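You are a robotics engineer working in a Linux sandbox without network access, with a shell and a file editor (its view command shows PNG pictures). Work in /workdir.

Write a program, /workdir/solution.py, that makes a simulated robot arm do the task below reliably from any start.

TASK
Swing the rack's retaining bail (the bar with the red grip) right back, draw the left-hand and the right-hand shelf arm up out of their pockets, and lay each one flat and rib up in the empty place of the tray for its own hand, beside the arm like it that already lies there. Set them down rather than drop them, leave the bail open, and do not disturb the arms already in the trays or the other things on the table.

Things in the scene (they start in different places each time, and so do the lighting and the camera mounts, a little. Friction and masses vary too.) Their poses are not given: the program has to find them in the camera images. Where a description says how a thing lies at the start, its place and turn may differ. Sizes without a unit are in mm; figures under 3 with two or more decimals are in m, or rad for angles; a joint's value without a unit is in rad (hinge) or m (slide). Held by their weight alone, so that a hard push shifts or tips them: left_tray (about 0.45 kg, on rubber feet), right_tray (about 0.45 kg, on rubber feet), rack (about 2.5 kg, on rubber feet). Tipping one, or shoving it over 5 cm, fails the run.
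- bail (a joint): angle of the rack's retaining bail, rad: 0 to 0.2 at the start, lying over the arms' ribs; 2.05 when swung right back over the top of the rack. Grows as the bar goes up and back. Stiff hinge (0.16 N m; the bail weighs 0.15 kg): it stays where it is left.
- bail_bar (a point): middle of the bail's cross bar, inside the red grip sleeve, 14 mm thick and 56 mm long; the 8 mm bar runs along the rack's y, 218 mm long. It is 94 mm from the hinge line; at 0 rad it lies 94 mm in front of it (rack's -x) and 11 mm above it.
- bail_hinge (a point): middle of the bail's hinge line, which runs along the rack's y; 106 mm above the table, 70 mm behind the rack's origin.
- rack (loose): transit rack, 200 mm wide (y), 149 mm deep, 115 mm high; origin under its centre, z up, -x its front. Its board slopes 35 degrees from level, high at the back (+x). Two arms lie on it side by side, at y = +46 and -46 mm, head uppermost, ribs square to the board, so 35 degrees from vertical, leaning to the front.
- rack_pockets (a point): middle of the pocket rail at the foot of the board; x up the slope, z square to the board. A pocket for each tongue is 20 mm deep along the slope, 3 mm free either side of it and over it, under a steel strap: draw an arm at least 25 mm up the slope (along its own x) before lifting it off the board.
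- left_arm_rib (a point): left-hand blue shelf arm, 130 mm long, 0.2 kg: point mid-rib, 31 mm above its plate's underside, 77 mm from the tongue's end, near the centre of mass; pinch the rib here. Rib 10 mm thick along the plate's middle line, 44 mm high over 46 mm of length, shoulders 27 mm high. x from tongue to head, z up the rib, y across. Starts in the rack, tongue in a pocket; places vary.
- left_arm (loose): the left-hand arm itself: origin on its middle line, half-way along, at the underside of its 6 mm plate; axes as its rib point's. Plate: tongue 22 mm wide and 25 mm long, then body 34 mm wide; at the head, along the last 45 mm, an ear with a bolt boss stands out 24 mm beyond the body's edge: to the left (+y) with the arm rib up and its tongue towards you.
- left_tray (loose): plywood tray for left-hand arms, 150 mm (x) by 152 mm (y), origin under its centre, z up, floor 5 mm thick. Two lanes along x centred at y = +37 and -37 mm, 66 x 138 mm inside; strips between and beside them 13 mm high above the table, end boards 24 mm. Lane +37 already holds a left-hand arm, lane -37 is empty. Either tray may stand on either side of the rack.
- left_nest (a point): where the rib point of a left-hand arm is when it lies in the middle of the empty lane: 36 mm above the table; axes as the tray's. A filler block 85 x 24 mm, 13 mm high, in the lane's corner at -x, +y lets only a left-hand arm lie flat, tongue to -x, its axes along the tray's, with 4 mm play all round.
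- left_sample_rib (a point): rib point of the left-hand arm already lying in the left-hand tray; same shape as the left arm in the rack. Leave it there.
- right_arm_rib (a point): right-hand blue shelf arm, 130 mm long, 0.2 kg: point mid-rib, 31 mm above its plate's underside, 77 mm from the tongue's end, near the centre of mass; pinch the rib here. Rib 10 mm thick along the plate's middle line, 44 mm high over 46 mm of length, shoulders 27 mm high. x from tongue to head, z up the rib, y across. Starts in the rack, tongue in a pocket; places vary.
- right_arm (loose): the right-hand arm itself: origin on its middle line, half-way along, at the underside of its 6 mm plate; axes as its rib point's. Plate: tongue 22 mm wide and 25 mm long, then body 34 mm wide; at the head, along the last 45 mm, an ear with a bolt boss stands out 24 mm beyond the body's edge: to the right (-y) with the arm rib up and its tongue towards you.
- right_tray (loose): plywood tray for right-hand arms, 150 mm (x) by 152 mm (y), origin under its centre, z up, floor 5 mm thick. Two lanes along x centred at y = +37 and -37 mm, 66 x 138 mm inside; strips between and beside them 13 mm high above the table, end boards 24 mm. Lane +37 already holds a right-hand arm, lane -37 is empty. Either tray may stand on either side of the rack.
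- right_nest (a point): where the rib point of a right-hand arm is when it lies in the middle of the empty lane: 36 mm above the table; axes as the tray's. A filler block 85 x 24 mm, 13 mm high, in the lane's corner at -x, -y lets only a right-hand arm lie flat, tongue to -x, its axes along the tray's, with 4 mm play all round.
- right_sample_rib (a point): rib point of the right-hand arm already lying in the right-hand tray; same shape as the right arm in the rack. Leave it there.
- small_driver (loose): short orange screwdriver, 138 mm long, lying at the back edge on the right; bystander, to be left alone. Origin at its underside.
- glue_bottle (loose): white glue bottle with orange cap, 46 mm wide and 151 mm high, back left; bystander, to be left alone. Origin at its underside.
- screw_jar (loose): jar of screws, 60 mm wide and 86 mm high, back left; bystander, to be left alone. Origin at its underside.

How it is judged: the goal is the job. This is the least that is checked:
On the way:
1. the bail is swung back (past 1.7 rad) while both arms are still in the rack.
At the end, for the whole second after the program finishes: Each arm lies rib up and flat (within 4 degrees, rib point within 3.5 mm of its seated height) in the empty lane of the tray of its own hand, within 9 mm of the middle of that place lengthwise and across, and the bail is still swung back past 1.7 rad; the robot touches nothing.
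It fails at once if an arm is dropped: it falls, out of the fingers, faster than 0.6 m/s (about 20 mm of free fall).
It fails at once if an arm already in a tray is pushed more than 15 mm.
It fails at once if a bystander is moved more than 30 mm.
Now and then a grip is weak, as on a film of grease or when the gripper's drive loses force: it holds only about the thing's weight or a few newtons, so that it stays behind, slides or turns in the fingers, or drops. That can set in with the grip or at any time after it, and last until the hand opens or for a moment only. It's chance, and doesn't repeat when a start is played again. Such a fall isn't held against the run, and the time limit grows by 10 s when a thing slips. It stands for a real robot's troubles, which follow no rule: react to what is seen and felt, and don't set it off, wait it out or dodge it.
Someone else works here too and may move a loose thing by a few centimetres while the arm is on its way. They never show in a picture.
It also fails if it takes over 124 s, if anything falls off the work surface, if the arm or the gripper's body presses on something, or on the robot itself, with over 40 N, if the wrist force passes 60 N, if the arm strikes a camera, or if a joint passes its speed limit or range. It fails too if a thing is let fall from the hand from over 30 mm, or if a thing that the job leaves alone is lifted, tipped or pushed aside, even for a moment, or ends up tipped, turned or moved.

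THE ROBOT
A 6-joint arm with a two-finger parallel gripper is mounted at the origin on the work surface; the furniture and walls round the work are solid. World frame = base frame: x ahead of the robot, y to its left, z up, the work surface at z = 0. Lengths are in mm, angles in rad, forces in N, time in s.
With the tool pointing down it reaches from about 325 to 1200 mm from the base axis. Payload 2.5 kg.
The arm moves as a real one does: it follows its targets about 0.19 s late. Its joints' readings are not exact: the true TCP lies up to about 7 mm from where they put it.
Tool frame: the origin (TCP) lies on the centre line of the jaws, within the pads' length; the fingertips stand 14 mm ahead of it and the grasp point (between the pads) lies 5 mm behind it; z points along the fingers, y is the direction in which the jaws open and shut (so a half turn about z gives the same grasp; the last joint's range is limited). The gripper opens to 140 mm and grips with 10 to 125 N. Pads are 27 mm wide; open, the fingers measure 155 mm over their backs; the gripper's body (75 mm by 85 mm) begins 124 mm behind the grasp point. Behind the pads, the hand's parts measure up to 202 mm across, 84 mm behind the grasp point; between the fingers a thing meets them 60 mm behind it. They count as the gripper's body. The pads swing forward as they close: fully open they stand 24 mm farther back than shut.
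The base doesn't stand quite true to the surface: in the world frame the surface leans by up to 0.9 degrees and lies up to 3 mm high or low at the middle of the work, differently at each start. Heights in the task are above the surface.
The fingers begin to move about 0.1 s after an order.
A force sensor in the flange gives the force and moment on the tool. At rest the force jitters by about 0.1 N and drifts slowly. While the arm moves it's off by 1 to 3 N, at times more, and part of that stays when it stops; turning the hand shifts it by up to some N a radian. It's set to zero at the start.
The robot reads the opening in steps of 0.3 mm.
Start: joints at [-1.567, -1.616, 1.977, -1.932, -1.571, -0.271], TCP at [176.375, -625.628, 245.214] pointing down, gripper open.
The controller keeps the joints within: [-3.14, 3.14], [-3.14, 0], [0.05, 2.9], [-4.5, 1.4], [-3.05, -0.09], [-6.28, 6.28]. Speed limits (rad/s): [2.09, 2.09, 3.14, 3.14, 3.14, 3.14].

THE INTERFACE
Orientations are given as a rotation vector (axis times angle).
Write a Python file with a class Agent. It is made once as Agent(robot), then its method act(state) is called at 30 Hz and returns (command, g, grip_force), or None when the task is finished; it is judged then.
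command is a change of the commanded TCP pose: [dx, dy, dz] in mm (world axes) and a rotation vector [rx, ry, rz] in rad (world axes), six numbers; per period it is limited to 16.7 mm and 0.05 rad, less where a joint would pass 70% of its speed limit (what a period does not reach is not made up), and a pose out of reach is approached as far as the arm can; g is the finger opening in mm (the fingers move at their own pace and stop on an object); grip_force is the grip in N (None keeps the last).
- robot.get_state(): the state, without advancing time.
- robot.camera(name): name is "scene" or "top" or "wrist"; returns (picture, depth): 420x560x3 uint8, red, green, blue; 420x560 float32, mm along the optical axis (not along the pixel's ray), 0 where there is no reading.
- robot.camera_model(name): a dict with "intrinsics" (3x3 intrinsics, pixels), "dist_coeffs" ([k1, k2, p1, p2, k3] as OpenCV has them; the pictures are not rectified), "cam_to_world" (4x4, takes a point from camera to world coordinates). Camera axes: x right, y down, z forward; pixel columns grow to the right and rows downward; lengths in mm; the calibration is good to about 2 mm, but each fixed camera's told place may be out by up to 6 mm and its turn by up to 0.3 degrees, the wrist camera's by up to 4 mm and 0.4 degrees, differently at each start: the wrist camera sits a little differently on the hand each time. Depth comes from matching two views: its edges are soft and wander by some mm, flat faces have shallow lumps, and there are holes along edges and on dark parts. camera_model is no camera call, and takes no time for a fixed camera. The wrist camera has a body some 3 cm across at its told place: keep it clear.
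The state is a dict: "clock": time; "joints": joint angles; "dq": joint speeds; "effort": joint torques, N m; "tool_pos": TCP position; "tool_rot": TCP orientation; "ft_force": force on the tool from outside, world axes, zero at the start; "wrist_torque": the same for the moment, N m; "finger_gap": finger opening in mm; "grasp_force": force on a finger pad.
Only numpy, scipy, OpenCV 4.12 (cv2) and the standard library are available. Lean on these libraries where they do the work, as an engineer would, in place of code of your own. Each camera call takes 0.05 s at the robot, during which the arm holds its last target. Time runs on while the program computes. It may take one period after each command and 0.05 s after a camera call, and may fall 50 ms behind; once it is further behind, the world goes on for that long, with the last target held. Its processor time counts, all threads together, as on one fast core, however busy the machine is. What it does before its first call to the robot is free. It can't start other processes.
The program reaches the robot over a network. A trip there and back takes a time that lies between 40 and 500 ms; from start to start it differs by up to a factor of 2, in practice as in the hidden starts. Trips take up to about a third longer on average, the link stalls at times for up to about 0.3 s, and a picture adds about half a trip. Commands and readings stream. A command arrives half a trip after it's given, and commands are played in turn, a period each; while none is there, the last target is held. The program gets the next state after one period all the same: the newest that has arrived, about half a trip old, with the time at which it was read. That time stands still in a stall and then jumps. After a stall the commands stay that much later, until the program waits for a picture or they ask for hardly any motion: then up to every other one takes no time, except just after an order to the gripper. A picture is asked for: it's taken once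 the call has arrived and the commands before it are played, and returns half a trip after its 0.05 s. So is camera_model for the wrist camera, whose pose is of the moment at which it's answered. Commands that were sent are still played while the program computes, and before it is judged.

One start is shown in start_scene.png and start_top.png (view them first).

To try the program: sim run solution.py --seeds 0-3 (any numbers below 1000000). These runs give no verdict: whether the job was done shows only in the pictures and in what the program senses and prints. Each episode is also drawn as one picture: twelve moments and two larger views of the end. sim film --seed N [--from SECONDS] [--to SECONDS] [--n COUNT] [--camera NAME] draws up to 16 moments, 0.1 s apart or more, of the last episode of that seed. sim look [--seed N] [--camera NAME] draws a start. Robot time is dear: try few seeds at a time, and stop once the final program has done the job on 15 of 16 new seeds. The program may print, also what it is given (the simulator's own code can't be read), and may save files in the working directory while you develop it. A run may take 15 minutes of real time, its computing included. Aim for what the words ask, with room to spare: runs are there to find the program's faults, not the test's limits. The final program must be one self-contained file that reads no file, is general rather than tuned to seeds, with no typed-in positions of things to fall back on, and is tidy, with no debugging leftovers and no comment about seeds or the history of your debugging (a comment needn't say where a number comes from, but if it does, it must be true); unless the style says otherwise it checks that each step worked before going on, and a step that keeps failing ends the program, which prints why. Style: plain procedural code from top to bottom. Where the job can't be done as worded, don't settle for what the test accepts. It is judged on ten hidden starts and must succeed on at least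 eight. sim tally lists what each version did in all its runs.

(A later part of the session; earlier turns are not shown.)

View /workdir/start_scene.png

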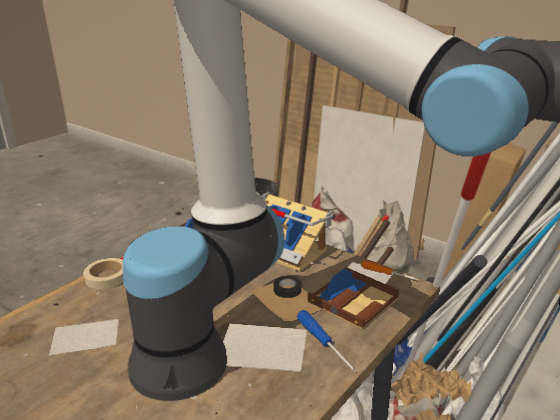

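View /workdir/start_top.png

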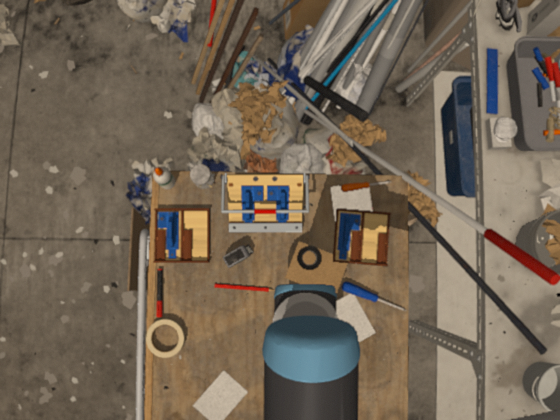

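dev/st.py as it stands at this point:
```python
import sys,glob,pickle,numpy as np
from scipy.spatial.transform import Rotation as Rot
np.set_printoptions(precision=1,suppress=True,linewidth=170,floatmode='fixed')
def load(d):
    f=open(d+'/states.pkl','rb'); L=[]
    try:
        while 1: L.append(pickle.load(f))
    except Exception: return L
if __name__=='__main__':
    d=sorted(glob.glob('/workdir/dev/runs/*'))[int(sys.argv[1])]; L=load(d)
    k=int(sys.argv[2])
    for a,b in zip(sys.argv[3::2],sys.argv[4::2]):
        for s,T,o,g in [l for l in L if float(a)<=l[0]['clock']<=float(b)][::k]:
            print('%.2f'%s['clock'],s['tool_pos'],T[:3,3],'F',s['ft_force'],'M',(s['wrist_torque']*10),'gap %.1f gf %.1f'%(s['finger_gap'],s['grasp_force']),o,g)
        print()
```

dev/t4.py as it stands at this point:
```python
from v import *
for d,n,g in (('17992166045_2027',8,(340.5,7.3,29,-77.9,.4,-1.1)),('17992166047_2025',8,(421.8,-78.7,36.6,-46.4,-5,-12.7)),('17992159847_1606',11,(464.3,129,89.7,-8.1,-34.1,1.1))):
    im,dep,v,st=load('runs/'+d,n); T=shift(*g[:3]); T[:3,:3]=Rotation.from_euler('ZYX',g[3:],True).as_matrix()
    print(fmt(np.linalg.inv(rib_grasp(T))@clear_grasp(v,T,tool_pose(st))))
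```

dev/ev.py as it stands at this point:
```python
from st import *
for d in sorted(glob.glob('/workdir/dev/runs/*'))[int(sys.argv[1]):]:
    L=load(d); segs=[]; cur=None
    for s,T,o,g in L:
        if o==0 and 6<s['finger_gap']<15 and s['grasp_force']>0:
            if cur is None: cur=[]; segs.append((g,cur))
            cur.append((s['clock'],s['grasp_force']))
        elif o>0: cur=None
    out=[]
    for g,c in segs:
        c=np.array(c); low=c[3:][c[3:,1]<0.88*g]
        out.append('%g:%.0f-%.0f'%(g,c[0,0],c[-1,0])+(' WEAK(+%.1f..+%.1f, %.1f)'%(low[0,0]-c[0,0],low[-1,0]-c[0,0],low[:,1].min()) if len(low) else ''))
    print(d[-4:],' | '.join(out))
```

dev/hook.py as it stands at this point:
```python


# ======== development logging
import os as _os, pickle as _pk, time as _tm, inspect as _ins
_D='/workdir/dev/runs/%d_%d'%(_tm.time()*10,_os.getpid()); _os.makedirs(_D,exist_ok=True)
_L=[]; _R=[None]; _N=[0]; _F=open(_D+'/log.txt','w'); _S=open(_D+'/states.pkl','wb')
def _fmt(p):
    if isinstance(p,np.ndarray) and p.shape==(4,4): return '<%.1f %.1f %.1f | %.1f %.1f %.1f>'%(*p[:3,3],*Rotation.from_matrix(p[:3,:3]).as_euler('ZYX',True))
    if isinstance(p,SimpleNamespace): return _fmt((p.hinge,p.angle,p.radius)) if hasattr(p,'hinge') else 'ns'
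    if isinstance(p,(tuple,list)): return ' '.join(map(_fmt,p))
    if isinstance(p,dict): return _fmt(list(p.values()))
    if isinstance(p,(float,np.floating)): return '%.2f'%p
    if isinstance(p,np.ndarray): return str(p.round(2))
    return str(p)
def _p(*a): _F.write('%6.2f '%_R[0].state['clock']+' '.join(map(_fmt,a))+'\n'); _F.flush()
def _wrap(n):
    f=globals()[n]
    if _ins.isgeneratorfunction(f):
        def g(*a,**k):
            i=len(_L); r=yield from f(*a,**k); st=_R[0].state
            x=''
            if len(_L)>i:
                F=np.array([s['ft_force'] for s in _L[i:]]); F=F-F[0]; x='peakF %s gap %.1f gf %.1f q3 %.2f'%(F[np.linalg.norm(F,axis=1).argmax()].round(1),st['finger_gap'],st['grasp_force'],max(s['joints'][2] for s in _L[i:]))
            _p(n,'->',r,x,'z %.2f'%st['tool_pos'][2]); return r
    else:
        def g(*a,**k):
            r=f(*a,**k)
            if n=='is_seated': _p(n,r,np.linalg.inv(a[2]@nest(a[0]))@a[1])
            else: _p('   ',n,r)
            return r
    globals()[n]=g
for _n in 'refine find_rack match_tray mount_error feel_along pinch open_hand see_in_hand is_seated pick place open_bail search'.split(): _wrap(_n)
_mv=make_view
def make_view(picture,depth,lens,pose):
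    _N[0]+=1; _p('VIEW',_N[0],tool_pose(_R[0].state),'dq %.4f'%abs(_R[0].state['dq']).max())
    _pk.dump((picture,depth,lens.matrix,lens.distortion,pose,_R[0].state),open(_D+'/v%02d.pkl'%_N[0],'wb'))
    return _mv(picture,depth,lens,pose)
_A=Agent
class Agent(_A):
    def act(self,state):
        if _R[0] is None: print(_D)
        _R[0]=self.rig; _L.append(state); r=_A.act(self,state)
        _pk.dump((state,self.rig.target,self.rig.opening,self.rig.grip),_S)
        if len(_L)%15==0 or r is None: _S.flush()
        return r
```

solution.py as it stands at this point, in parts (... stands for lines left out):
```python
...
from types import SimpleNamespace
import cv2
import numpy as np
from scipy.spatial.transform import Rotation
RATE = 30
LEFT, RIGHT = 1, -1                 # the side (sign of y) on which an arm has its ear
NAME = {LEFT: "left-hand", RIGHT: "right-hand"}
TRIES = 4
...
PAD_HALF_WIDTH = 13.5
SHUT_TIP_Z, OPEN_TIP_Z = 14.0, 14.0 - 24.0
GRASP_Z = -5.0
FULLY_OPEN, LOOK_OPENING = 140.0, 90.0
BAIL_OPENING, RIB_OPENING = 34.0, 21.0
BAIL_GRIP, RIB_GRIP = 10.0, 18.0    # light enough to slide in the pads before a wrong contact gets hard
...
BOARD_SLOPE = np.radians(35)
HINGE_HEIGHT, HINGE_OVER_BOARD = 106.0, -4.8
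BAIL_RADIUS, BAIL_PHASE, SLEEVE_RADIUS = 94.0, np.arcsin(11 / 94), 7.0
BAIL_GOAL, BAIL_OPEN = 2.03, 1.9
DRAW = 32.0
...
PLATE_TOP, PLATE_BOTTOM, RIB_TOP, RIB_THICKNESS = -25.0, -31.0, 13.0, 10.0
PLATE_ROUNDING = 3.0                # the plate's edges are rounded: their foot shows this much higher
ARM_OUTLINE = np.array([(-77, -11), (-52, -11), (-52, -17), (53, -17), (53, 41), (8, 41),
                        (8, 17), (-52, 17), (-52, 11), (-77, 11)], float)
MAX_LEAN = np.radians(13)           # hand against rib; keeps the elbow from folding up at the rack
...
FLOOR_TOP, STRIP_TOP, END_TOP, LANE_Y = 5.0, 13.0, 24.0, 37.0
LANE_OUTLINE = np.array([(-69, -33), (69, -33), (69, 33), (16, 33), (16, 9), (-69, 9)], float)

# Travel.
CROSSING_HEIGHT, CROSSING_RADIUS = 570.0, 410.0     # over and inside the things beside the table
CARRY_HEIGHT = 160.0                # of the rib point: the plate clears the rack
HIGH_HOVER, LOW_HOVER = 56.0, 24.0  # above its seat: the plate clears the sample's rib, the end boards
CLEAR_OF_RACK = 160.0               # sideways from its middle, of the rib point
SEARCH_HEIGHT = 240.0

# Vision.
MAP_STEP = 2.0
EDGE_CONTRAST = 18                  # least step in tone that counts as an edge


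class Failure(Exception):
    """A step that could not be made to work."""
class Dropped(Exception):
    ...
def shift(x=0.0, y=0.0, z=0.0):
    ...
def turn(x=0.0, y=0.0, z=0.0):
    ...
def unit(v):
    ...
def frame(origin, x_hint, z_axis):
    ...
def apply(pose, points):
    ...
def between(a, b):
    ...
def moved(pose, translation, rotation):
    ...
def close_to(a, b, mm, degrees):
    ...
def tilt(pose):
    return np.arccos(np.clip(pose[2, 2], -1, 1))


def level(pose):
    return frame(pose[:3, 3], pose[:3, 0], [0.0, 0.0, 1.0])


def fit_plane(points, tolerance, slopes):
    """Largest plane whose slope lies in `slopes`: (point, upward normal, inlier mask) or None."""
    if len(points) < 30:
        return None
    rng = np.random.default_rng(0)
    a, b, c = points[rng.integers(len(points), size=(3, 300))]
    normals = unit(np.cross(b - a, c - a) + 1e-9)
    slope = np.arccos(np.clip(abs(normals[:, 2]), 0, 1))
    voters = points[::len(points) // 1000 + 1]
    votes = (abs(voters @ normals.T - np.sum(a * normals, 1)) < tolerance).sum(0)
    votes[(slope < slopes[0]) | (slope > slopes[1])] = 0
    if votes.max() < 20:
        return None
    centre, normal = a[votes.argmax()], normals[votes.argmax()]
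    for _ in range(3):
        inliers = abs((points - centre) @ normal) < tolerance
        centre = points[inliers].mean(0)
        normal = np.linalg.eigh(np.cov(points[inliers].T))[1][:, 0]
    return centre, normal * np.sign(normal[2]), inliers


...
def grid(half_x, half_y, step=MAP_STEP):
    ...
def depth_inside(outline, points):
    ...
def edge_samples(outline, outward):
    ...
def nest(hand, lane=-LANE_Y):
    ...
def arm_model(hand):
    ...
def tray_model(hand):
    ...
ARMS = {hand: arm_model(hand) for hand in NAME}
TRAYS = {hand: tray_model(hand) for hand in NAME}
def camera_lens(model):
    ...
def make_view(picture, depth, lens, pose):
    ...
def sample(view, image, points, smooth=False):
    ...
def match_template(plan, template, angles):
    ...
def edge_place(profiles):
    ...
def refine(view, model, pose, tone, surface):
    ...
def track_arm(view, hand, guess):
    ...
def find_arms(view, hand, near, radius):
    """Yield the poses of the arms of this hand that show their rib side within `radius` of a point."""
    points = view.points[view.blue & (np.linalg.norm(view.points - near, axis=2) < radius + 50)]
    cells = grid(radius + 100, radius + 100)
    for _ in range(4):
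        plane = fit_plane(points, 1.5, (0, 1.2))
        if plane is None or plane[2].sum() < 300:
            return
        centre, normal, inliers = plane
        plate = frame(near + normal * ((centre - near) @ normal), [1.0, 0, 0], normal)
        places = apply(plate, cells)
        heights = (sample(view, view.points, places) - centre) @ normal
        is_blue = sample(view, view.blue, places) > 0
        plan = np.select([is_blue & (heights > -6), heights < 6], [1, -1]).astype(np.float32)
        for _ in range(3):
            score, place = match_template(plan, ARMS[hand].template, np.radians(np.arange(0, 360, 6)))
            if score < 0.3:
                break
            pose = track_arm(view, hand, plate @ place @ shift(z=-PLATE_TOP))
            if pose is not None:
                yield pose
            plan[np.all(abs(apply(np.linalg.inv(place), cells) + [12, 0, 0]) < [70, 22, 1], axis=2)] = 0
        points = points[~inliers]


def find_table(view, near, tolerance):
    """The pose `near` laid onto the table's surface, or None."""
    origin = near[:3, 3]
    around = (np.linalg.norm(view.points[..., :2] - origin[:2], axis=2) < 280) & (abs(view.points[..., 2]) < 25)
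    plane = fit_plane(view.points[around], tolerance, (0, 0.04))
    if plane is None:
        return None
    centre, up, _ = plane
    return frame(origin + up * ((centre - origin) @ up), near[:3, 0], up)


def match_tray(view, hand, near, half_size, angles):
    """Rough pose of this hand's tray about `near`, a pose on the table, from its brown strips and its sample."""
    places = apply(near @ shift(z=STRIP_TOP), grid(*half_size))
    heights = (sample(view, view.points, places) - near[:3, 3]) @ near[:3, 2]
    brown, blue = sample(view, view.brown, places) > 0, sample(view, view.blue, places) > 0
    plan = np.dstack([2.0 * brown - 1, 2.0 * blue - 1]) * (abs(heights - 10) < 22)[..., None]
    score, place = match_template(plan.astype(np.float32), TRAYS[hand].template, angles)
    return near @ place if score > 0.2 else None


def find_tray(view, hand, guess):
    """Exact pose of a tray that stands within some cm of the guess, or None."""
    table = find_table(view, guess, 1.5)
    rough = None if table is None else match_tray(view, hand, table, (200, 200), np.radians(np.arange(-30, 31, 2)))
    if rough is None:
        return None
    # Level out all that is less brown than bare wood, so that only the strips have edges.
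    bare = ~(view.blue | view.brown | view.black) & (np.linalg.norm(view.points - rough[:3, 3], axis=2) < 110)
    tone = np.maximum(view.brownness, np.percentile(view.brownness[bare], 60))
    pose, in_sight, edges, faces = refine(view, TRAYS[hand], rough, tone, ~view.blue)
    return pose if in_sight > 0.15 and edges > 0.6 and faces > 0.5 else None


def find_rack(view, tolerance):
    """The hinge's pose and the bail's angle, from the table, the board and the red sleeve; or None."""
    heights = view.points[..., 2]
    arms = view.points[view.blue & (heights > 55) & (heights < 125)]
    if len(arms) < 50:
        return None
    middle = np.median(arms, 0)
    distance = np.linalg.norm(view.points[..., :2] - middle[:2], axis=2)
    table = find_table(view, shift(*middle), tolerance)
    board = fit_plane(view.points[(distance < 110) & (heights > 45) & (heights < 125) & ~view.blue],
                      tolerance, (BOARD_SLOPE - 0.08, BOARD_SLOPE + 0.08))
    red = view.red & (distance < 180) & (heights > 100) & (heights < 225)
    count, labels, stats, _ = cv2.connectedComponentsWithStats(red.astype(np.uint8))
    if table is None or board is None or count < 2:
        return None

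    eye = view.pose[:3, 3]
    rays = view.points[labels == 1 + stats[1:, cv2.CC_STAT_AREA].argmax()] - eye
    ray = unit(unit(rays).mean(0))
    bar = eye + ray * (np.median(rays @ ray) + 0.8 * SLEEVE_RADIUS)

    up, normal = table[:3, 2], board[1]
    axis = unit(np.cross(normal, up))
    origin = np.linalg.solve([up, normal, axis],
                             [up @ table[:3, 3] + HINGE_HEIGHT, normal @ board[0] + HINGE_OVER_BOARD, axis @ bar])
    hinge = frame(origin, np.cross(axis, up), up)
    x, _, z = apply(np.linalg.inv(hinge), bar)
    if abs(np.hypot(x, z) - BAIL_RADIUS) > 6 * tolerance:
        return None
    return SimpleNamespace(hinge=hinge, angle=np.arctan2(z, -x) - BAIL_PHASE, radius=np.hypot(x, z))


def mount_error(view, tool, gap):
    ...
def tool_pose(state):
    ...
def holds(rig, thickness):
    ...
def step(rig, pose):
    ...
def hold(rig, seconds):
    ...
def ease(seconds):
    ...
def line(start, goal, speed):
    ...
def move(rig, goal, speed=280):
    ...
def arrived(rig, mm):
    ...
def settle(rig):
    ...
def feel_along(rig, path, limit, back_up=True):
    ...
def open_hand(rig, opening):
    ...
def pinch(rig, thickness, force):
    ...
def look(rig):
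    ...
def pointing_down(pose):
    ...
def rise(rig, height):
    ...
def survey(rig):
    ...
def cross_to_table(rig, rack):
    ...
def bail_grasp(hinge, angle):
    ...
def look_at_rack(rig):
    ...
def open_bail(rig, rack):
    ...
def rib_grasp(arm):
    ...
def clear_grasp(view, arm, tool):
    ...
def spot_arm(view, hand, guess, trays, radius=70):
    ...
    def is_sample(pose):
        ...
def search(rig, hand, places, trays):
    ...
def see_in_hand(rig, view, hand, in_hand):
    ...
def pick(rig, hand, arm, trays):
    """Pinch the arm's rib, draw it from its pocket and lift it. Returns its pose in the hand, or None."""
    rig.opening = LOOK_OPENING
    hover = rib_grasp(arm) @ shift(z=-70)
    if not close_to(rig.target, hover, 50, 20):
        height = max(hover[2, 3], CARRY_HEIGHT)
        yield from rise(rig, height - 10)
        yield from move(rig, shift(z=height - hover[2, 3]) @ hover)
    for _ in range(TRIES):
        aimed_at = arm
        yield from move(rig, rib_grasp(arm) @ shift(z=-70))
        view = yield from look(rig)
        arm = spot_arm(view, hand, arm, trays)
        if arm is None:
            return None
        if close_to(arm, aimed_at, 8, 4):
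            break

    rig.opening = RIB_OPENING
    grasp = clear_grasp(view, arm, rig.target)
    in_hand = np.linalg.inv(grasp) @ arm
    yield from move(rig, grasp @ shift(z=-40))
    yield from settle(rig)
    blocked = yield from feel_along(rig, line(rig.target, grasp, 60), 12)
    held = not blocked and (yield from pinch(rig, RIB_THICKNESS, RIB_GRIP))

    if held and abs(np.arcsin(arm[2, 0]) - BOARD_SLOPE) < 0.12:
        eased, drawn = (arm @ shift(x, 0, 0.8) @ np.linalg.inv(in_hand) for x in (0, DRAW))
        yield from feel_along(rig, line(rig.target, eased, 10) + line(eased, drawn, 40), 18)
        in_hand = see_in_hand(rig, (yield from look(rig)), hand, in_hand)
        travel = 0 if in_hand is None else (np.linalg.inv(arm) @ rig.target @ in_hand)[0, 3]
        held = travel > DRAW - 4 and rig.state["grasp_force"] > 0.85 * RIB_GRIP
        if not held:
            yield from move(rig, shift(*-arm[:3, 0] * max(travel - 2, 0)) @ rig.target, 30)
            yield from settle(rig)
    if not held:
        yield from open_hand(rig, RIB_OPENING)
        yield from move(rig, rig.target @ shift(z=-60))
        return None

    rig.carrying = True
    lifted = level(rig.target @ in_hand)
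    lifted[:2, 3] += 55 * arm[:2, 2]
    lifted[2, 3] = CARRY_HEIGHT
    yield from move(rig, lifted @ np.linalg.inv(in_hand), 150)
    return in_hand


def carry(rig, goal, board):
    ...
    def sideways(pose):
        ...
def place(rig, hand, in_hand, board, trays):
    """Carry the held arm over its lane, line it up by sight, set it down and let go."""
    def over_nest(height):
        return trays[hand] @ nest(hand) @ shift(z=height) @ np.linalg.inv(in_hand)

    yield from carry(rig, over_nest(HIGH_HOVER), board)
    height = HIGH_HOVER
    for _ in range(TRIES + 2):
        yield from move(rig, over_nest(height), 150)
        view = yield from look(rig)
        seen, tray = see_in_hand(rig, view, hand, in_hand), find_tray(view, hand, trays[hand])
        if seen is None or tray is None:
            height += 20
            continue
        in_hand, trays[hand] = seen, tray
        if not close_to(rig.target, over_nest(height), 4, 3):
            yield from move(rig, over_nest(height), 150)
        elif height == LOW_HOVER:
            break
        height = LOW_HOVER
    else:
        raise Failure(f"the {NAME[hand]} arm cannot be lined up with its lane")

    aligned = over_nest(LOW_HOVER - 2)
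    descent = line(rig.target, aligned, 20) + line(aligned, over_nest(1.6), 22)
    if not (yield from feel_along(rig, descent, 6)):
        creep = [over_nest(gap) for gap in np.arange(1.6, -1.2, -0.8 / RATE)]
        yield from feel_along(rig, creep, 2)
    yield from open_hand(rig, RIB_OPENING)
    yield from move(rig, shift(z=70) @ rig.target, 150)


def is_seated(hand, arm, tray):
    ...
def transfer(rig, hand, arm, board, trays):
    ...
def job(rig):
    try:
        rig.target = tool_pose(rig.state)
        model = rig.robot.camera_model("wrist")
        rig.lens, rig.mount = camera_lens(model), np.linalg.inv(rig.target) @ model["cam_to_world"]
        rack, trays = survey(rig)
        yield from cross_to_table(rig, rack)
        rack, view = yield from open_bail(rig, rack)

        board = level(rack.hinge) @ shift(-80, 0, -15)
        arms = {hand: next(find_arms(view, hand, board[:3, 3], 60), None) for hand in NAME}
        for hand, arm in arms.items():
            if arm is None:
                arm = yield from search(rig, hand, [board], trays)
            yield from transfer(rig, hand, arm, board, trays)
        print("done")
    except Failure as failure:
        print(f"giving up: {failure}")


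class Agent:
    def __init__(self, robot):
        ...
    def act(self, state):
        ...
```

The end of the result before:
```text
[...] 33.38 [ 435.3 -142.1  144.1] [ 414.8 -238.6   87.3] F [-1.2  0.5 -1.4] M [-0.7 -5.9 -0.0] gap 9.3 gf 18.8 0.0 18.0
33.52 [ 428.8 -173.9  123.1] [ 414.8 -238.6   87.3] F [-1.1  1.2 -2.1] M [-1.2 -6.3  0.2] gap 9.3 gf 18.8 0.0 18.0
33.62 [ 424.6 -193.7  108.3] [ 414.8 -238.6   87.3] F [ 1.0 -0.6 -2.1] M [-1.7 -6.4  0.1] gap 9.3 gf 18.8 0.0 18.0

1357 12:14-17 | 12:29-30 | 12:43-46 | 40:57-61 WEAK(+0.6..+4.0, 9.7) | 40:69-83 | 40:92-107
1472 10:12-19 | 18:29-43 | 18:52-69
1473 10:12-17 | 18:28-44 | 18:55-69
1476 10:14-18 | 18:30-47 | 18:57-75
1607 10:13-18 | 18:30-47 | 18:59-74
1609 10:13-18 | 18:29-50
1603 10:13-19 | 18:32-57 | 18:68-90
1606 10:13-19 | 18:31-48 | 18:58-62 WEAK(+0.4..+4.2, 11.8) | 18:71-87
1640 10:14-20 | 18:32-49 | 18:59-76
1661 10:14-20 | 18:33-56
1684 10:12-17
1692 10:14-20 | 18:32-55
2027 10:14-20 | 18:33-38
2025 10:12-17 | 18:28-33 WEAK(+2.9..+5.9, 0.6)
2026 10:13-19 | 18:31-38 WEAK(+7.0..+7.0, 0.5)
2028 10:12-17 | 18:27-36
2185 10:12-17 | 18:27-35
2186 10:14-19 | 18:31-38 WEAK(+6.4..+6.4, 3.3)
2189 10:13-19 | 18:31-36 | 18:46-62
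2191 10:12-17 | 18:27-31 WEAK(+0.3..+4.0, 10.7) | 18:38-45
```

```bash
cd /workdir/dev; sed -i 's/low=c\[3:\]\[c\[3:,1\]<0.88\*g\]/low=c[5:][(c[5:,1]<0.88*g)|(c[5:,1]<np.r_[c[:-5,1]]-(0.9 if g>12 else 2))]/' ev.py; python3 ev.py 0 | grep WEAK; python3 - <<'E'
from st import *
for d,a,b in (('17992166047_2025',30.5,31.6),('17992168281_2185',32.4,32.8)):
    print([(round(s['clock'],2),round(s['grasp_force'],1)) for s,*_ in load('runs/'+d) if a<s['clock']<b])
E
```

```text
1357 12:14-17 | 12:29-30 | 12:43-46 | 40:57-61 WEAK(+0.6..+4.0, 9.7) | 40:69-83 WEAK(+1.2..+1.4, 39.5) | 40:92-107 WEAK(+1.1..+1.2, 40.1)
1476 10:14-18 | 18:30-47 WEAK(+5.3..+5.4, 16.5) | 18:57-75
1606 10:13-19 | 18:31-48 | 18:58-62 WEAK(+0.4..+4.2, 11.8) | 18:71-87
2025 10:12-17 | 18:28-33 WEAK(+2.8..+5.9, 0.6)
2026 10:13-19 | 18:31-38 WEAK(+7.0..+7.0, 0.5)
2185 10:12-17 | 18:27-35 WEAK(+5.2..+5.2, 17.5)
2186 10:14-19 | 18:31-38 WEAK(+6.4..+6.4, 3.3)
2191 10:12-17 | 18:27-31 WEAK(+0.3..+4.0, 10.7) | 18:38-45
[(31.04, 18.3), (31.04, 18.3), (31.05, 18.3), (31.08, 18.3), (31.12, 18.3), (31.15, 18.3), (31.18, 18.3), (31.21, 18.3), (31.24, 18.3), (31.27, 18.3), (31.31, 18.3), (31.41, 18.2), (31.44, 18.2), (31.48, 18.1), (31.52, 18.1), (31.55, 18.1), (31.58, 18.1)]
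[(32.42, 18.9), (32.46, 18.9), (32.48, 18.9), (32.52, 18.9), (32.55, 18.9), (32.58, 18.6), (32.62, 17.5), (32.66, 18.8), (32.69, 18.8), (32.73, 18.8), (32.76, 18.8), (32.77, 18.8), (32.77, 18.8)]
```

```bash
cd /workdir; python3 - <<'E'
s=open('solution.py').read()
def rep(a,b):
    global s
    assert s.count(a)==1,a
    s=s.replace(a,b)
def span(a,b,new):
    global s
    i=s.index(a); j=s.index(b,i); s=s[:i]+new+s[j:]
rep("def fit_plane(",'''def laid_on(pose, point, normal):
    """The pose moved onto a plane, with its z along the plane's normal."""
    origin = pose[:3, 3]
    return frame(origin + normal * ((point - origin) @ normal), pose[:3, 0], normal)


def fit_plane(''')
rep("plate = frame(near + normal * ((centre - near) @ normal), [1.0, 0, 0], normal)","plate = laid_on(shift(*near), centre, normal)")
span("    origin = near[:3, 3]\n    around","def match_tray",'''    around = (np.linalg.norm(view.points[..., :2] - near[:2, 3], axis=2) < 280) & (abs(view.points[..., 2]) < 25)
    plane = fit_plane(view.points[around], tolerance, (0, 0.04))
    return None if plane is None else laid_on(near, *plane[:2])


''')
rep("""    tone = np.maximum(""","""    if not bare.any():
        return None
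    tone = np.maximum(""")
rep("""        board = level(rack.hinge) @ shift(-80, 0, -15)
""","""        table = rack.hinge @ shift(z=-HINGE_HEIGHT)
        trays = {hand: laid_on(tray, table[:3, 3], table[:3, 2]) for hand, tray in trays.items()}
        board = level(rack.hinge) @ shift(-80, 0, -15)     # between the two ribs
""")
span("    aligned = over_nest","    yield from open_hand(rig, RIB_OPENING)\n    yield from move(rig, shift(z=70)",'''    # Stop just short of the seat and creep onto it. A force felt sooner is confirmed before letting go.
    yield from move(rig, over_nest(LOW_HOVER - 2), 20)
    for _ in range(TRIES):
        early = yield from feel_along(rig, line(rig.target, over_nest(1.6), 22), 6)
        if early:
            yield from hold(rig, 1.0)
        creep = [shift(z=-depth) @ rig.target for depth in np.arange(0, 3.4, CREEP_SPEED / RATE)]
        if (yield from feel_along(rig, creep, 2)) or not early:
            break
''')
rep("SEARCH_HEIGHT = 240.0\n","SEARCH_HEIGHT = 240.0\nCREEP_SPEED = 0.8                   # mm/s: the robot is stiff and learns of a touch late\n")
rep(", radius=np.hypot(x, z))",")")
open('solution.py','w').write(s)
h=open('dev/hook.py').read().replace("(p.hinge,p.angle,p.radius)","(p.hinge,p.angle)")
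open('dev/hook.py','w').write(h)
E
awk 'length>120{print FILENAME": "FNR}' solution.py; cat solution.py
```

```text
"""Open the rack's bail, then move each shelf arm from the rack into the tray of its own hand.

The top camera gives rough places; every contact is preceded by a close look with the wrist camera.
Poses are 4x4 matrices, lengths are in mm. The steps are generators that yield one command per
control period, so the job reads from top to bottom in `job`.
"""
from types import SimpleNamespace

import cv2
import numpy as np
from scipy.spatial.transform import Rotation

RATE = 30
LEFT, RIGHT = 1, -1                 # the side (sign of y) on which an arm has its ear
NAME = {LEFT: "left-hand", RIGHT: "right-hand"}
TRIES = 4

# Gripper, in the tool frame.
PAD_HALF_WIDTH = 13.5
SHUT_TIP_Z, OPEN_TIP_Z = 14.0, 14.0 - 24.0
GRASP_Z = -5.0
FULLY_OPEN, LOOK_OPENING = 140.0, 90.0
BAIL_OPENING, RIB_OPENING = 34.0, 21.0
BAIL_GRIP, RIB_GRIP = 10.0, 18.0    # light enough to slide in the pads before a wrong contact gets hard

# Rack. Its frame here is the middle of the hinge line, with the rack's axes.
BOARD_SLOPE = np.radians(35)
HINGE_HEIGHT, HINGE_OVER_BOARD = 106.0, -4.8
BAIL_RADIUS, BAIL_PHASE, SLEEVE_RADIUS = 94.0, np.arcsin(11 / 94), 7.0
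BAIL_GOAL, BAIL_OPEN = 2.03, 1.9
DRAW = 32.0

# Shelf arm. Its frame here is the rib point.
PLATE_TOP, PLATE_BOTTOM, RIB_TOP, RIB_THICKNESS = -25.0, -31.0, 13.0, 10.0
PLATE_ROUNDING = 3.0                # the plate's edges are rounded: their foot shows this much higher
ARM_OUTLINE = np.array([(-77, -11), (-52, -11), (-52, -17), (53, -17), (53, 41), (8, 41),
                        (8, 17), (-52, 17), (-52, 11), (-77, 11)], float)
MAX_LEAN = np.radians(13)           # hand against rib; keeps the elbow from folding up at the rack

# Tray.
FLOOR_TOP, STRIP_TOP, END_TOP, LANE_Y = 5.0, 13.0, 24.0, 37.0
LANE_OUTLINE = np.array([(-69, -33), (69, -33), (69, 33), (16, 33), (16, 9), (-69, 9)], float)

# Travel.
CROSSING_HEIGHT, CROSSING_RADIUS = 570.0, 410.0     # over and inside the things beside the table
CARRY_HEIGHT = 160.0                # of the rib point: the plate clears the rack
HIGH_HOVER, LOW_HOVER = 56.0, 24.0  # above its seat: the plate clears the sample's rib, the end boards
CLEAR_OF_RACK = 160.0               # sideways from its middle, of the rib point
SEARCH_HEIGHT = 240.0
CREEP_SPEED = 0.8                   # mm/s: the robot is stiff and learns of a touch late

# Vision.
MAP_STEP = 2.0
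EDGE_CONTRAST = 18                  # least step in tone that counts as an edge


class Failure(Exception):
    """A step that could not be made to work."""


class Dropped(Exception):
    """The arm being carried has left the fingers."""


# ---------------------------------------------------------------- geometry

def shift(x=0.0, y=0.0, z=0.0):
    pose = np.eye(4)
    pose[:3, 3] = x, y, z
    return pose


def turn(x=0.0, y=0.0, z=0.0):
    pose = np.eye(4)
    pose[:3, :3] = Rotation.from_rotvec([x, y, z]).as_matrix()
    return pose


def unit(v):
    return v / np.linalg.norm(v, axis=-1, keepdims=True)


def frame(origin, x_hint, z_axis):
    y_axis = unit(np.cross(z_axis, x_hint))
    pose = shift(*origin)
    pose[:3, :3] = np.column_stack([np.cross(y_axis, z_axis), y_axis, z_axis])
    return pose


def apply(pose, points):
    return points @ pose[:3, :3].T + pose[:3, 3]


def between(a, b):
    """Translation and rotation vector, in world axes, that take pose a to pose b."""
    return b[:3, 3] - a[:3, 3], Rotation.from_matrix(b[:3, :3] @ a[:3, :3].T).as_rotvec()


def moved(pose, translation, rotation):
    """The pose turned about its own origin and translated, in world axes."""
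    result = turn(*rotation) @ pose
    result[:3, 3] = pose[:3, 3] + translation
    return result


def close_to(a, b, mm, degrees):
    translation, rotation = between(a, b)
    return np.linalg.norm(translation) < mm and np.linalg.norm(rotation) < np.radians(degrees)


def tilt(pose):
    return np.arccos(np.clip(pose[2, 2], -1, 1))


def level(pose):
    return frame(pose[:3, 3], pose[:3, 0], [0.0, 0.0, 1.0])


def laid_on(pose, point, normal):
    """The pose moved onto a plane, with its z along the plane's normal."""
    origin = pose[:3, 3]
    return frame(origin + normal * ((point - origin) @ normal), pose[:3, 0], normal)


def fit_plane(points, tolerance, slopes):
    """Largest plane whose slope lies in `slopes`: (point, upward normal, inlier mask) or None."""
    if len(points) < 30:
        return None
    rng = np.random.default_rng(0)
    a, b, c = points[rng.integers(len(points), size=(3, 300))]
    normals = unit(np.cross(b - a, c - a) + 1e-9)
    slope = np.arccos(np.clip(abs(normals[:, 2]), 0, 1))
    voters = points[::len(points) // 1000 + 1]
    votes = (abs(voters @ normals.T - np.sum(a * normals, 1)) < tolerance).sum(0)
    votes[(slope < slopes[0]) | (slope > slopes[1])] = 0
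    if votes.max() < 20:
        return None
    centre, normal = a[votes.argmax()], normals[votes.argmax()]
    for _ in range(3):
        inliers = abs((points - centre) @ normal) < tolerance
        centre = points[inliers].mean(0)
        normal = np.linalg.eigh(np.cov(points[inliers].T))[1][:, 0]
    return centre, normal * np.sign(normal[2]), inliers


# ---------------------------------------------------------------- models of the arm and the tray

def grid(half_x, half_y, step=MAP_STEP):
    """Points of the plane z = 0 as an image: columns along x, rows along y."""
    x, y = np.meshgrid(np.arange(-half_x, half_x + 0.1, step), np.arange(-half_y, half_y + 0.1, step))
    return np.dstack([x, y, np.zeros_like(x)])


def depth_inside(outline, points):
    """Distance of each point from the outline, positive inside it."""
    contour = outline.astype(np.float32)
    distances = [cv2.pointPolygonTest(contour, (p[0], p[1]), True) for p in points.reshape(-1, 3)]
    return np.reshape(distances, points.shape[:-1])


def edge_samples(outline, outward):
    """Points along an outline, short of its corners, and their normals out of (1) or into (-1) it."""
    side = outward * np.sign(cv2.contourArea(outline.astype(np.float32), True))
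    points, normals = [], []
    for a, b in zip(outline, np.roll(outline, -1, 0)):
        along = unit(b - a)
        for distance in np.arange(4, np.linalg.norm(b - a) - 3.9, 3):
            points.append([*(a + distance * along), 0])
            normals.append([side * along[1], -side * along[0], 0])
    return np.array(points), np.array(normals)


def nest(hand, lane=-LANE_Y):
    """Pose, in its tray, of an arm in the middle of a lane."""
    return shift(12, lane - 12 * hand, FLOOR_TOP - PLATE_BOTTOM)


def arm_model(hand):
    outline = ARM_OUTLINE * [1, hand]
    cells = grid(90, 90)
    inside = depth_inside(outline, cells)
    x, y = cells[..., 0], cells[..., 1] * hand
    by_rib = (abs(y) < 9) & (abs(x) < 48)
    by_boss = np.hypot(x - 33, y - 29) < 10
    rib_top = (abs(y) < 1) & (abs(x) < 19)
    faces = np.vstack([cells[(inside > 2.5) & ~by_rib & ~by_boss] + [0, 0, PLATE_TOP],
                       cells[rib_top] + [0, 0, RIB_TOP]])
    edges, normals = edge_samples(outline, 1)
    template = np.select([inside >= 0, inside > -8], [1, -1])
    return SimpleNamespace(faces=faces, edges=edges, normals=normals, bottom=PLATE_BOTTOM + PLATE_ROUNDING,
                           tops=np.full(len(edges), PLATE_TOP), template=template.astype(np.float32))


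def tray_model(hand):
    lanes = [LANE_OUTLINE * [1, hand] + [0, y] for y in (-LANE_Y, LANE_Y)]
    cells = grid(110, 110)
    in_empty, in_full = [depth_inside(lane, cells) for lane in lanes]
    in_lane = np.maximum(in_empty, in_full)
    in_tray = depth_inside(np.array([(-75, -76), (75, -76), (75, 76), (-75, 76)]), cells)
    in_sample = depth_inside(ARM_OUTLINE * [1, hand] + nest(hand, LANE_Y)[:2, 3], cells)
    coarse = np.zeros(in_lane.shape, bool)
    coarse[::2, ::2] = True
    faces = np.vstack([cells[coarse & (in_empty > 5)] + [0, 0, FLOOR_TOP],
                       cells[coarse & (in_lane < -5) & (in_tray > 11)] + [0, 0, STRIP_TOP],
                       cells[coarse & (in_tray < -8) & (in_tray > -16)]])
    edges, normals = np.concatenate([edge_samples(lane, -1) for lane in lanes], axis=1)
    wood = np.select([in_lane > 0, in_tray >= 0, in_tray > -6], [-1, 1, -1])
    return SimpleNamespace(faces=faces, edges=edges, normals=normals, bottom=FLOOR_TOP,
                           tops=np.where(abs(edges[:, 0]) > 68, END_TOP, STRIP_TOP),
                           template=np.dstack([wood, in_sample > 0]).astype(np.float32))


ARMS = {hand: arm_model(hand) for hand in NAME}
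TRAYS = {hand: tray_model(hand) for hand in NAME}


# ---------------------------------------------------------------- vision

def camera_lens(model):
    """A camera's intrinsics, and its pixels' rays scaled to unit depth."""
    pixels = np.dstack(np.meshgrid(np.arange(560.0), np.arange(420.0)))
    rays = cv2.undistortPoints(pixels.reshape(-1, 1, 2), model["intrinsics"], model["dist_coeffs"])
    return SimpleNamespace(matrix=model["intrinsics"], distortion=model["dist_coeffs"],
                           rays=np.dstack([rays.reshape(420, 560, 2), np.ones((420, 560))]))


def make_view(picture, depth, lens, pose):
    """A picture as world points (NaN without depth), tones and colour masks.

    Glare adds a pale veil, so colours are told by hue and by differences between channels.
    """
    points = apply(pose, lens.rays * np.where(depth > 0, depth, np.nan)[..., None])
    colours = picture.astype(np.float32)
    red, green, blue = cv2.split(colours)
    hue, saturation, value = cv2.split(cv2.cvtColor(colours, cv2.COLOR_RGB2HSV))
    hue = (hue + 60) % 360 - 60
    return SimpleNamespace(
        lens=lens, pose=pose, points=points.astype(np.float32),
        brightness=value, blueness=blue - red, brownness=400 * (red - green) / (red + 1),
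        blue=(hue > 195) & (hue < 245) & (saturation > 0.17) & (blue - red > 10),
        red=(hue > -16) & (hue < 10) & (red - green > 35),
        brown=(hue < 26.5) & (red - blue > 10),
        black=value < 60)


def sample(view, image, points, smooth=False):
    """Values of an image of this view where the world points show in it; NaN outside the picture."""
    local = apply(np.linalg.inv(view.pose), points).reshape(-1, 3)
    xy = local[:, :2] / np.maximum(local[:, 2:], 1)
    radius2 = np.minimum(np.sum(xy ** 2, 1, keepdims=True), 1)
    k1, k2, _, _, k3 = view.lens.distortion
    xy *= 1 + radius2 * (k1 + radius2 * (k2 + radius2 * k3))
    pixels = xy * np.diag(view.lens.matrix)[:2] + view.lens.matrix[:2, 2]
    pixels = pixels.astype(np.float32).reshape(len(points), -1, 2)
    values = cv2.remap(np.asarray(image, np.float32), pixels, None,
                       cv2.INTER_LINEAR if smooth else cv2.INTER_NEAREST, borderValue=[np.nan] * 4)
    return values.reshape(points.shape[:-1] + image.shape[2:])


def match_template(plan, template, angles):
    """Best (score, pose) of a template in a plan, both drawn on `grid`s; the pose is in the plan's frame."""
    size = len(template)
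    middle = (np.array(plan.shape[1::-1]) - size) / 2
    best = (-np.inf, None)
    for angle in angles:
        spin = cv2.getRotationMatrix2D((size // 2, size // 2), -np.degrees(angle), 1)
        scores = cv2.matchTemplate(plan, cv2.warpAffine(template, spin, (size, size)), cv2.TM_CCORR)
        _, score, _, place = cv2.minMaxLoc(scores)
        if score > best[0]:
            best = score, shift(*(place - middle) * MAP_STEP) @ turn(z=angle)
    return best[0] / abs(template).sum(), best[1]


def edge_place(profiles):
    """Where (0 to 1) tone profiles step down from their first value to their last; NaN if they do not."""
    first, last = profiles[:, :1], profiles[:, -1:]
    share = (profiles - last) / np.maximum(first - last, 1)
    places = np.trapezoid(np.clip(3 * share - 1, 0, 1), axis=1) / (profiles.shape[1] - 1)
    return np.where((first - last)[:, 0] > EDGE_CONTRAST, places, np.nan)


def refine(view, model, pose, tone, surface):
    """Fit a model's level faces to the depth within `surface`, and its edges to where `tone` drops.

    Returns the pose, the share of the edges in sight, and the shares of the edges and faces in sight that fit.
    """
    surface, black = surface.astype(np.float32), view.black.astype(np.float32)
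    eye = view.pose[:3, 3]
    for reach in (7, 7, 5, 5, 3, 3, 2.5, 2.5):
        origin, up = pose[:3, 3], pose[:3, 2]
        faces = apply(pose, model.faces)
        face_error = (sample(view, view.points, faces) - faces) @ up
        face_ok = (abs(face_error) < reach) & (sample(view, surface, faces) > 0)

        # Where a side wall faces the camera the outline is the wall's foot, otherwise its top.
        normals = model.normals @ pose[:3, :3].T
        facing = np.sum((eye - apply(pose, model.edges)) * normals, 1) > 0
        edges = apply(pose, model.edges) + np.outer(np.where(facing, model.bottom, model.tops), up)
        probes = edges[:, None] + np.linspace(-reach, reach, 21)[:, None] * normals[:, None]
        heights = (sample(view, view.points, probes) - origin) @ up
        covered = np.where(np.isnan(heights), sample(view, black, probes) != 0,
                           heights > model.tops[:, None] + 2 + reach)
        blends_in = (sample(view, surface, probes[:, -1]) > 0) & ~(heights[:, -1] > model.bottom - 5)
        in_sight = (covered.sum(1) < 3) & ~blends_in
        overhang = (2 * edge_place(sample(view, tone, probes, smooth=True)) - 1) * reach
        across = unit(np.cross(np.cross(up, normals), edges - eye))
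        edge_error = overhang * np.sum(across * normals, 1)
        edge_ok = in_sight & np.isfinite(edge_error)
        if edge_ok.sum() < 10 or face_ok.sum() < 20:
            return pose, 0.0, 0.0, 0.0

        where = np.vstack([faces[face_ok], edges[edge_ok]]) - origin
        along = np.vstack([np.tile(up, (face_ok.sum(), 1)), across[edge_ok]])
        error = np.r_[face_error[face_ok], edge_error[edge_ok]]
        rows = np.c_[along, np.cross(where, along) / 50]
        weights = 1 / (1 + (3 * error / reach) ** 2)
        change = np.linalg.solve(rows.T * weights @ rows + 0.05 * np.eye(6), rows.T @ (weights * error))
        pose = moved(pose, change[:3], change[3:] / 50)
    edges_fitting = np.sum(edge_ok & (abs(edge_error) < 1.3)) / in_sight.sum()
    faces_fitting = np.sum(face_ok & (abs(face_error) < 1.8)) / np.sum(face_error < reach)
    return pose, in_sight.mean(), edges_fitting, faces_fitting


def track_arm(view, hand, guess):
    """Pose of the arm that lies within some mm of the guess, or None."""
    pose, in_sight, edges, faces = refine(view, ARMS[hand], guess, view.blueness, view.blue)
    return pose if in_sight > 0.2 and edges > 0.78 and faces > 0.75 else None


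def find_arms(view, hand, near, radius):
    """Yield the poses of the arms of this hand that show their rib side within `radius` of a point."""
    points = view.points[view.blue & (np.linalg.norm(view.points - near, axis=2) < radius + 50)]
    cells = grid(radius + 100, radius + 100)
< truncated lines 334-520 >
...       if abs(rig.state["finger_gap"] - opening) < 3:
            return
    raise Failure("the hand does not open")


def pinch(rig, thickness, force):
    """Close the hand. True if it then holds something of this thickness."""
    opening, rig.opening, rig.grip = rig.opening, 0.0, force
    steady = 0
    for _ in range(3 * RATE):
        gap, clock = rig.state["finger_gap"], rig.state["clock"]
        yield from step(rig, rig.target)
        stopped = gap < opening - 3 and abs(rig.state["finger_gap"] - gap) < 0.4
        steady = steady + rig.state["clock"] - clock if stopped else 0
        if steady > 0.25:
            break
    return holds(rig, thickness)


def look(rig):
    """A wrist camera view, taken at rest."""
    yield from settle(rig)
    picture, depth = rig.robot.camera("wrist")
    rig.state = rig.robot.get_state()
    tool = tool_pose(rig.state)
    view = make_view(picture, depth, rig.lens, tool @ rig.mount)
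    if not rig.calibrated and rig.state["finger_gap"] > FULLY_OPEN - 2:
        error = mount_error(view, tool, rig.state["finger_gap"])
        if error is not None:
            rig.mount, rig.calibrated = shift(*-error) @ rig.mount, True
            view = make_view(picture, depth, rig.lens, tool @ rig.mount)
    return view


def pointing_down(pose):
    """The tool pose at `pose` with the fingers along its -z and the camera on its +x side."""
    return pose @ turn(x=np.pi)


def rise(rig, height):
    """Go straight up, if need be, to this height."""
    if rig.target[2, 3] < height:
        yield from move(rig, shift(z=height - rig.target[2, 3]) @ rig.target)


# ---------------------------------------------------------------- the steps of the job

def survey(rig):
    """Rough places of the rack and the trays, from the top camera."""
    model = rig.robot.camera_model("top")
    lens = camera_lens(model)
    for _ in range(TRIES):
        view = make_view(*rig.robot.camera("top"), lens, model["cam_to_world"])
        rack = find_rack(view, 4.0)
        if rack is None:
            continue
        table = rack.hinge @ shift(-110, 0, -HINGE_HEIGHT)
        angles = np.radians(np.arange(0, 360, 6))
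        trays = {hand: match_tray(view, hand, table, (230, 460), angles) for hand in NAME}
        if all(tray is not None for tray in trays.values()) and not close_to(*trays.values(), 150, 181):
            return rack, trays
    raise Failure("the top camera does not show the rack and both trays")


def cross_to_table(rig, rack):
    """Climb, and swing in close to the base, clear of what stands between the start and the table."""
    yield from move(rig, shift(z=CROSSING_HEIGHT - rig.target[2, 3]) @ rig.target, 400)
    start, end = (np.arctan2(pose[1, 3], pose[0, 3]) for pose in (rig.target, rack.hinge))
    bearing = start + (end - start) / 3
    waypoint = rig.target.copy()
    waypoint[:2, 3] = CROSSING_RADIUS * np.cos(bearing), CROSSING_RADIUS * np.sin(bearing)
    yield from move(rig, waypoint, 400)


def bail_grasp(hinge, angle):
    """Tool pose, upright with the jaws across the bar, that holds the sleeve at this angle of the bail.

    As the bail turns, the sleeve rolls down the pad that pushes it; the hand allows for that.
    """
    x, z = BAIL_RADIUS * np.array([-np.cos(angle + BAIL_PHASE), np.sin(angle + BAIL_PHASE)])
    return pointing_down(hinge @ shift(x, 0, z) @ turn(z=-np.pi / 2)) @ shift(z=18 - SLEEVE_RADIUS * angle)


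def look_at_rack(rig):
    for _ in range(TRIES):
        view = yield from look(rig)
        rack = find_rack(view, 1.5)
        if rack is not None:
            return rack, view
        yield from move(rig, shift(z=40) @ rig.target)
    raise Failure("the wrist camera does not show the rack and its bail")


def open_bail(rig, rack):
    """Swing the bail right back. Returns the rack, and the view that shows it open."""
    for _ in range(TRIES):
        rig.opening = FULLY_OPEN
        for _ in range(TRIES):
            aimed_at = bail_grasp(rack.hinge, rack.angle)
            yield from move(rig, aimed_at @ shift(z=-85))
            rack, _ = yield from look_at_rack(rig)
            grasp = bail_grasp(rack.hinge, rack.angle)
            if close_to(grasp, aimed_at, 20, 5):
                break
        rig.opening = BAIL_OPENING
        yield from move(rig, grasp @ shift(z=-48))
        yield from settle(rig)
        blocked = yield from feel_along(rig, line(rig.target, grasp, 70), 12)
        if not blocked and (yield from pinch(rig, 2 * SLEEVE_RADIUS, BAIL_GRIP)):
            sweep = BAIL_GOAL - rack.angle
            arc = [bail_grasp(rack.hinge, rack.angle + share * sweep) for share in ease(1 + 1.5 * abs(sweep))]
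            yield from feel_along(rig, arc, 22, back_up=False)
        yield from open_hand(rig, BAIL_OPENING)

        overview = pointing_down(rack.hinge @ shift(-45, 0, 150))
        yield from rise(rig, overview[2, 3] - 20)
        rig.opening = FULLY_OPEN
        yield from move(rig, overview)
        rack, view = yield from look_at_rack(rig)
        if rack.angle > BAIL_OPEN:
            return rack, view
        print(f"the bail stands at only {rack.angle:.2f} rad; trying again")
    raise Failure("the bail does not swing back")


def rib_grasp(arm):
    """Tool pose that pinches the rib at its rib point, leaning from the rib towards upright."""
    lean = np.clip(np.arcsin(arm[2, 0]), -MAX_LEAN, MAX_LEAN)
    return pointing_down(arm @ turn(y=lean)) @ shift(z=-GRASP_Z)


def clear_grasp(view, arm, tool):
    """The pinch on the rib, as near its rib point as may be, with the least in the way of the fingers."""
    points = view.points[~view.blue & (np.linalg.norm(view.points - arm[:3, 3], axis=2) < 150)]
    points = points[apply(np.linalg.inv(tool), points)[:, 2] > SHUT_TIP_Z + 8]     # not the hand itself
    options = []
    for up in (0, 6, 12):
        for along in (0, 9, -9, 17, -17):
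            grasp = rib_grasp(arm @ shift(along, 0, up))
            x, y, z = apply(np.linalg.inv(grasp), points).T
            behind_tips = SHUT_TIP_Z - z
            half_width = RIB_OPENING / 2 + np.where(behind_tips < 60, 10 + 0.1 * behind_tips, 38)
            in_the_way = np.sum((behind_tips > -1) & (abs(x) < PAD_HALF_WIDTH + 3) & (abs(y) < half_width))
            options.append((max(in_the_way, 10), grasp))
    return min(options, key=lambda option: option[0])[1]


def spot_arm(view, hand, guess, trays, radius=70):
    """The arm to be moved, about the guess; never the one that belongs in the tray's full lane."""
    def is_sample(pose):
        if np.linalg.norm(pose[:3, 3] - trays[hand][:3, 3]) > 130:
            return False
        tray = find_tray(view, hand, trays[hand])
        if tray is None:
            return close_to(pose, trays[hand] @ nest(hand, LANE_Y), 40, 20)
        trays[hand] = tray
        return close_to(pose, tray @ nest(hand, LANE_Y), 12, 10)

    pose = track_arm(view, hand, guess)
    if pose is not None and not is_sample(pose):
        return pose
    return next((pose for pose in find_arms(view, hand, guess[:3, 3], radius) if not is_sample(pose)), None)


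def search(rig, hand, places, trays):
    """Look for an arm from high above each of some poses in turn."""
    yield from rise(rig, SEARCH_HEIGHT)
    rig.opening = FULLY_OPEN
    for place in places:
        place = shift(z=50 - place[2, 3]) @ level(place)
        yield from move(rig, pointing_down(place @ shift(z=SEARCH_HEIGHT - 50)))
        arm = spot_arm((yield from look(rig)), hand, place, trays, 160)
        if arm is not None:
            return arm
    raise Failure(f"the {NAME[hand]} arm is not to be seen lying rib up")


def see_in_hand(rig, view, hand, in_hand):
    """The arm's pose in the tool frame, or None if it is not between the fingers."""
    tool = tool_pose(rig.state)
    arm = track_arm(view, hand, tool @ in_hand)
    candidates = [arm] if arm is not None else find_arms(view, hand, tool[:3, 3], 40)
    for arm in candidates:
        seen = np.linalg.inv(tool) @ arm
        if holds(rig, RIB_THICKNESS) and abs(seen[1, 3]) < 5 and np.linalg.norm(seen[:3, 3]) < 55:
            return seen
    return None


def pick(rig, hand, arm, trays):
    """Pinch the arm's rib, draw it from its pocket and lift it. Returns its pose in the hand, or None."""
    rig.opening = LOOK_OPENING
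    hover = rib_grasp(arm) @ shift(z=-70)
    if not close_to(rig.target, hover, 50, 20):
        height = max(hover[2, 3], CARRY_HEIGHT)
        yield from rise(rig, height - 10)
        yield from move(rig, shift(z=height - hover[2, 3]) @ hover)
    for _ in range(TRIES):
        aimed_at = arm
        yield from move(rig, rib_grasp(arm) @ shift(z=-70))
        view = yield from look(rig)
        arm = spot_arm(view, hand, arm, trays)
        if arm is None:
            return None
        if close_to(arm, aimed_at, 8, 4):
            break

    rig.opening = RIB_OPENING
    grasp = clear_grasp(view, arm, rig.target)
    in_hand = np.linalg.inv(grasp) @ arm
    yield from move(rig, grasp @ shift(z=-40))
    yield from settle(rig)
    blocked = yield from feel_along(rig, line(rig.target, grasp, 60), 12)
    held = not blocked and (yield from pinch(rig, RIB_THICKNESS, RIB_GRIP))

    if held and abs(np.arcsin(arm[2, 0]) - BOARD_SLOPE) < 0.12:
        eased, drawn = (arm @ shift(x, 0, 0.8) @ np.linalg.inv(in_hand) for x in (0, DRAW))
        yield from feel_along(rig, line(rig.target, eased, 10) + line(eased, drawn, 40), 18)
        in_hand = see_in_hand(rig, (yield from look(rig)), hand, in_hand)
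        travel = 0 if in_hand is None else (np.linalg.inv(arm) @ rig.target @ in_hand)[0, 3]
        held = travel > DRAW - 4 and rig.state["grasp_force"] > 0.85 * RIB_GRIP
        if not held:
            yield from move(rig, shift(*-arm[:3, 0] * max(travel - 2, 0)) @ rig.target, 30)
            yield from settle(rig)
    if not held:
        yield from open_hand(rig, RIB_OPENING)
        yield from move(rig, rig.target @ shift(z=-60))
        return None

    rig.carrying = True
    lifted = level(rig.target @ in_hand)
    lifted[:2, 3] += 55 * arm[:2, 2]
    lifted[2, 3] = CARRY_HEIGHT
    yield from move(rig, lifted @ np.linalg.inv(in_hand), 150)
    return in_hand


def carry(rig, goal, board):
    """Travel level as long as the rack is below, then sink to the goal: a slip should not fall far."""
    def sideways(pose):
        return (pose[:3, 3] - board[:3, 3]) @ board[:3, 1]

    side, sink = np.sign(sideways(goal)), rig.target[2, 3] - goal[2, 3]
    clear, end = max(side * sideways(rig.target), CLEAR_OF_RACK), abs(sideways(goal))
    for pose in line(rig.target, shift(z=sink) @ goal, 250):
        share = np.clip((side * sideways(pose) - clear) / max(end - clear, 60), 0, 1)
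        yield from step(rig, shift(z=-sink * np.sin(share * np.pi / 2) ** 2) @ pose)


def place(rig, hand, in_hand, board, trays):
    """Carry the held arm over its lane, line it up by sight, set it down and let go."""
    def over_nest(height):
        return trays[hand] @ nest(hand) @ shift(z=height) @ np.linalg.inv(in_hand)

    yield from carry(rig, over_nest(HIGH_HOVER), board)
    height = HIGH_HOVER
    for _ in range(TRIES + 2):
        yield from move(rig, over_nest(height), 150)
        view = yield from look(rig)
        seen, tray = see_in_hand(rig, view, hand, in_hand), find_tray(view, hand, trays[hand])
        if seen is None or tray is None:
            height += 20
            continue
        in_hand, trays[hand] = seen, tray
        if not close_to(rig.target, over_nest(height), 4, 3):
            yield from move(rig, over_nest(height), 150)
        elif height == LOW_HOVER:
            break
        height = LOW_HOVER
    else:
        raise Failure(f"the {NAME[hand]} arm cannot be lined up with its lane")

    # Stop just short of the seat and creep onto it. A force felt sooner is confirmed before letting go.
    yield from move(rig, over_nest(LOW_HOVER - 2), 20)
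    for _ in range(TRIES):
        early = yield from feel_along(rig, line(rig.target, over_nest(1.6), 22), 6)
        if early:
            yield from hold(rig, 1.0)
        creep = [shift(z=-depth) @ rig.target for depth in np.arange(0, 3.4, CREEP_SPEED / RATE)]
        if (yield from feel_along(rig, creep, 2)) or not early:
            break
    yield from open_hand(rig, RIB_OPENING)
    yield from move(rig, shift(z=70) @ rig.target, 150)


def is_seated(hand, arm, tray):
    error = np.linalg.inv(tray @ nest(hand)) @ arm
    return np.all(abs(error[:3, 3]) < [6, 6, 2]) and tilt(error) < np.radians(2.5) and error[0, 0] > 0.99


def transfer(rig, hand, arm, board, trays):
    """Bring one arm from wherever it lies into its lane, and see that it lies there."""
    for _ in range(TRIES + 1):
        try:
            in_hand = yield from pick(rig, hand, arm, trays)
            if in_hand is not None:
                yield from place(rig, hand, in_hand, board, trays)
                arm = trays[hand] @ nest(hand)
            rig.opening = LOOK_OPENING
            seen = spot_arm((yield from look(rig)), hand, arm, trays)
        except Dropped:
            print(f"the {NAME[hand]} arm slipped out of the fingers")
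            arm, seen = frame(rig.state["tool_pos"], board[:3, 0], board[:3, 2]), None
        if seen is None:
            seen = yield from search(rig, hand, [arm, trays[hand], board], trays)
        arm = seen
        if is_seated(hand, arm, trays[hand]):
            print(f"the {NAME[hand]} arm lies in its lane")
            return
        print(f"the {NAME[hand]} arm is not in its lane yet; taking it again")
    raise Failure(f"the {NAME[hand]} arm could not be laid in its lane")


def job(rig):
    try:
        rig.target = tool_pose(rig.state)
        model = rig.robot.camera_model("wrist")
        rig.lens, rig.mount = camera_lens(model), np.linalg.inv(rig.target) @ model["cam_to_world"]
        rack, trays = survey(rig)
        yield from cross_to_table(rig, rack)
        rack, view = yield from open_bail(rig, rack)

        table = rack.hinge @ shift(z=-HINGE_HEIGHT)
        trays = {hand: laid_on(tray, table[:3, 3], table[:3, 2]) for hand, tray in trays.items()}
        board = level(rack.hinge) @ shift(-80, 0, -15)     # between the two ribs
        arms = {hand: next(find_arms(view, hand, board[:3, 3], 60), None) for hand in NAME}
        for hand, arm in arms.items():
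            if arm is None:
                arm = yield from search(rig, hand, [board], trays)
            yield from transfer(rig, hand, arm, board, trays)
        print("done")
    except Failure as failure:
        print(f"giving up: {failure}")


class Agent:
    def __init__(self, robot):
        self.rig = SimpleNamespace(robot=robot, state=None, target=None, opening=FULLY_OPEN, grip=BAIL_GRIP,
                                   lens=None, mount=None, calibrated=False, carrying=False)
        self.steps = job(self.rig)

    def act(self, state):
        self.rig.state = state
        return next(self.steps, None)
```

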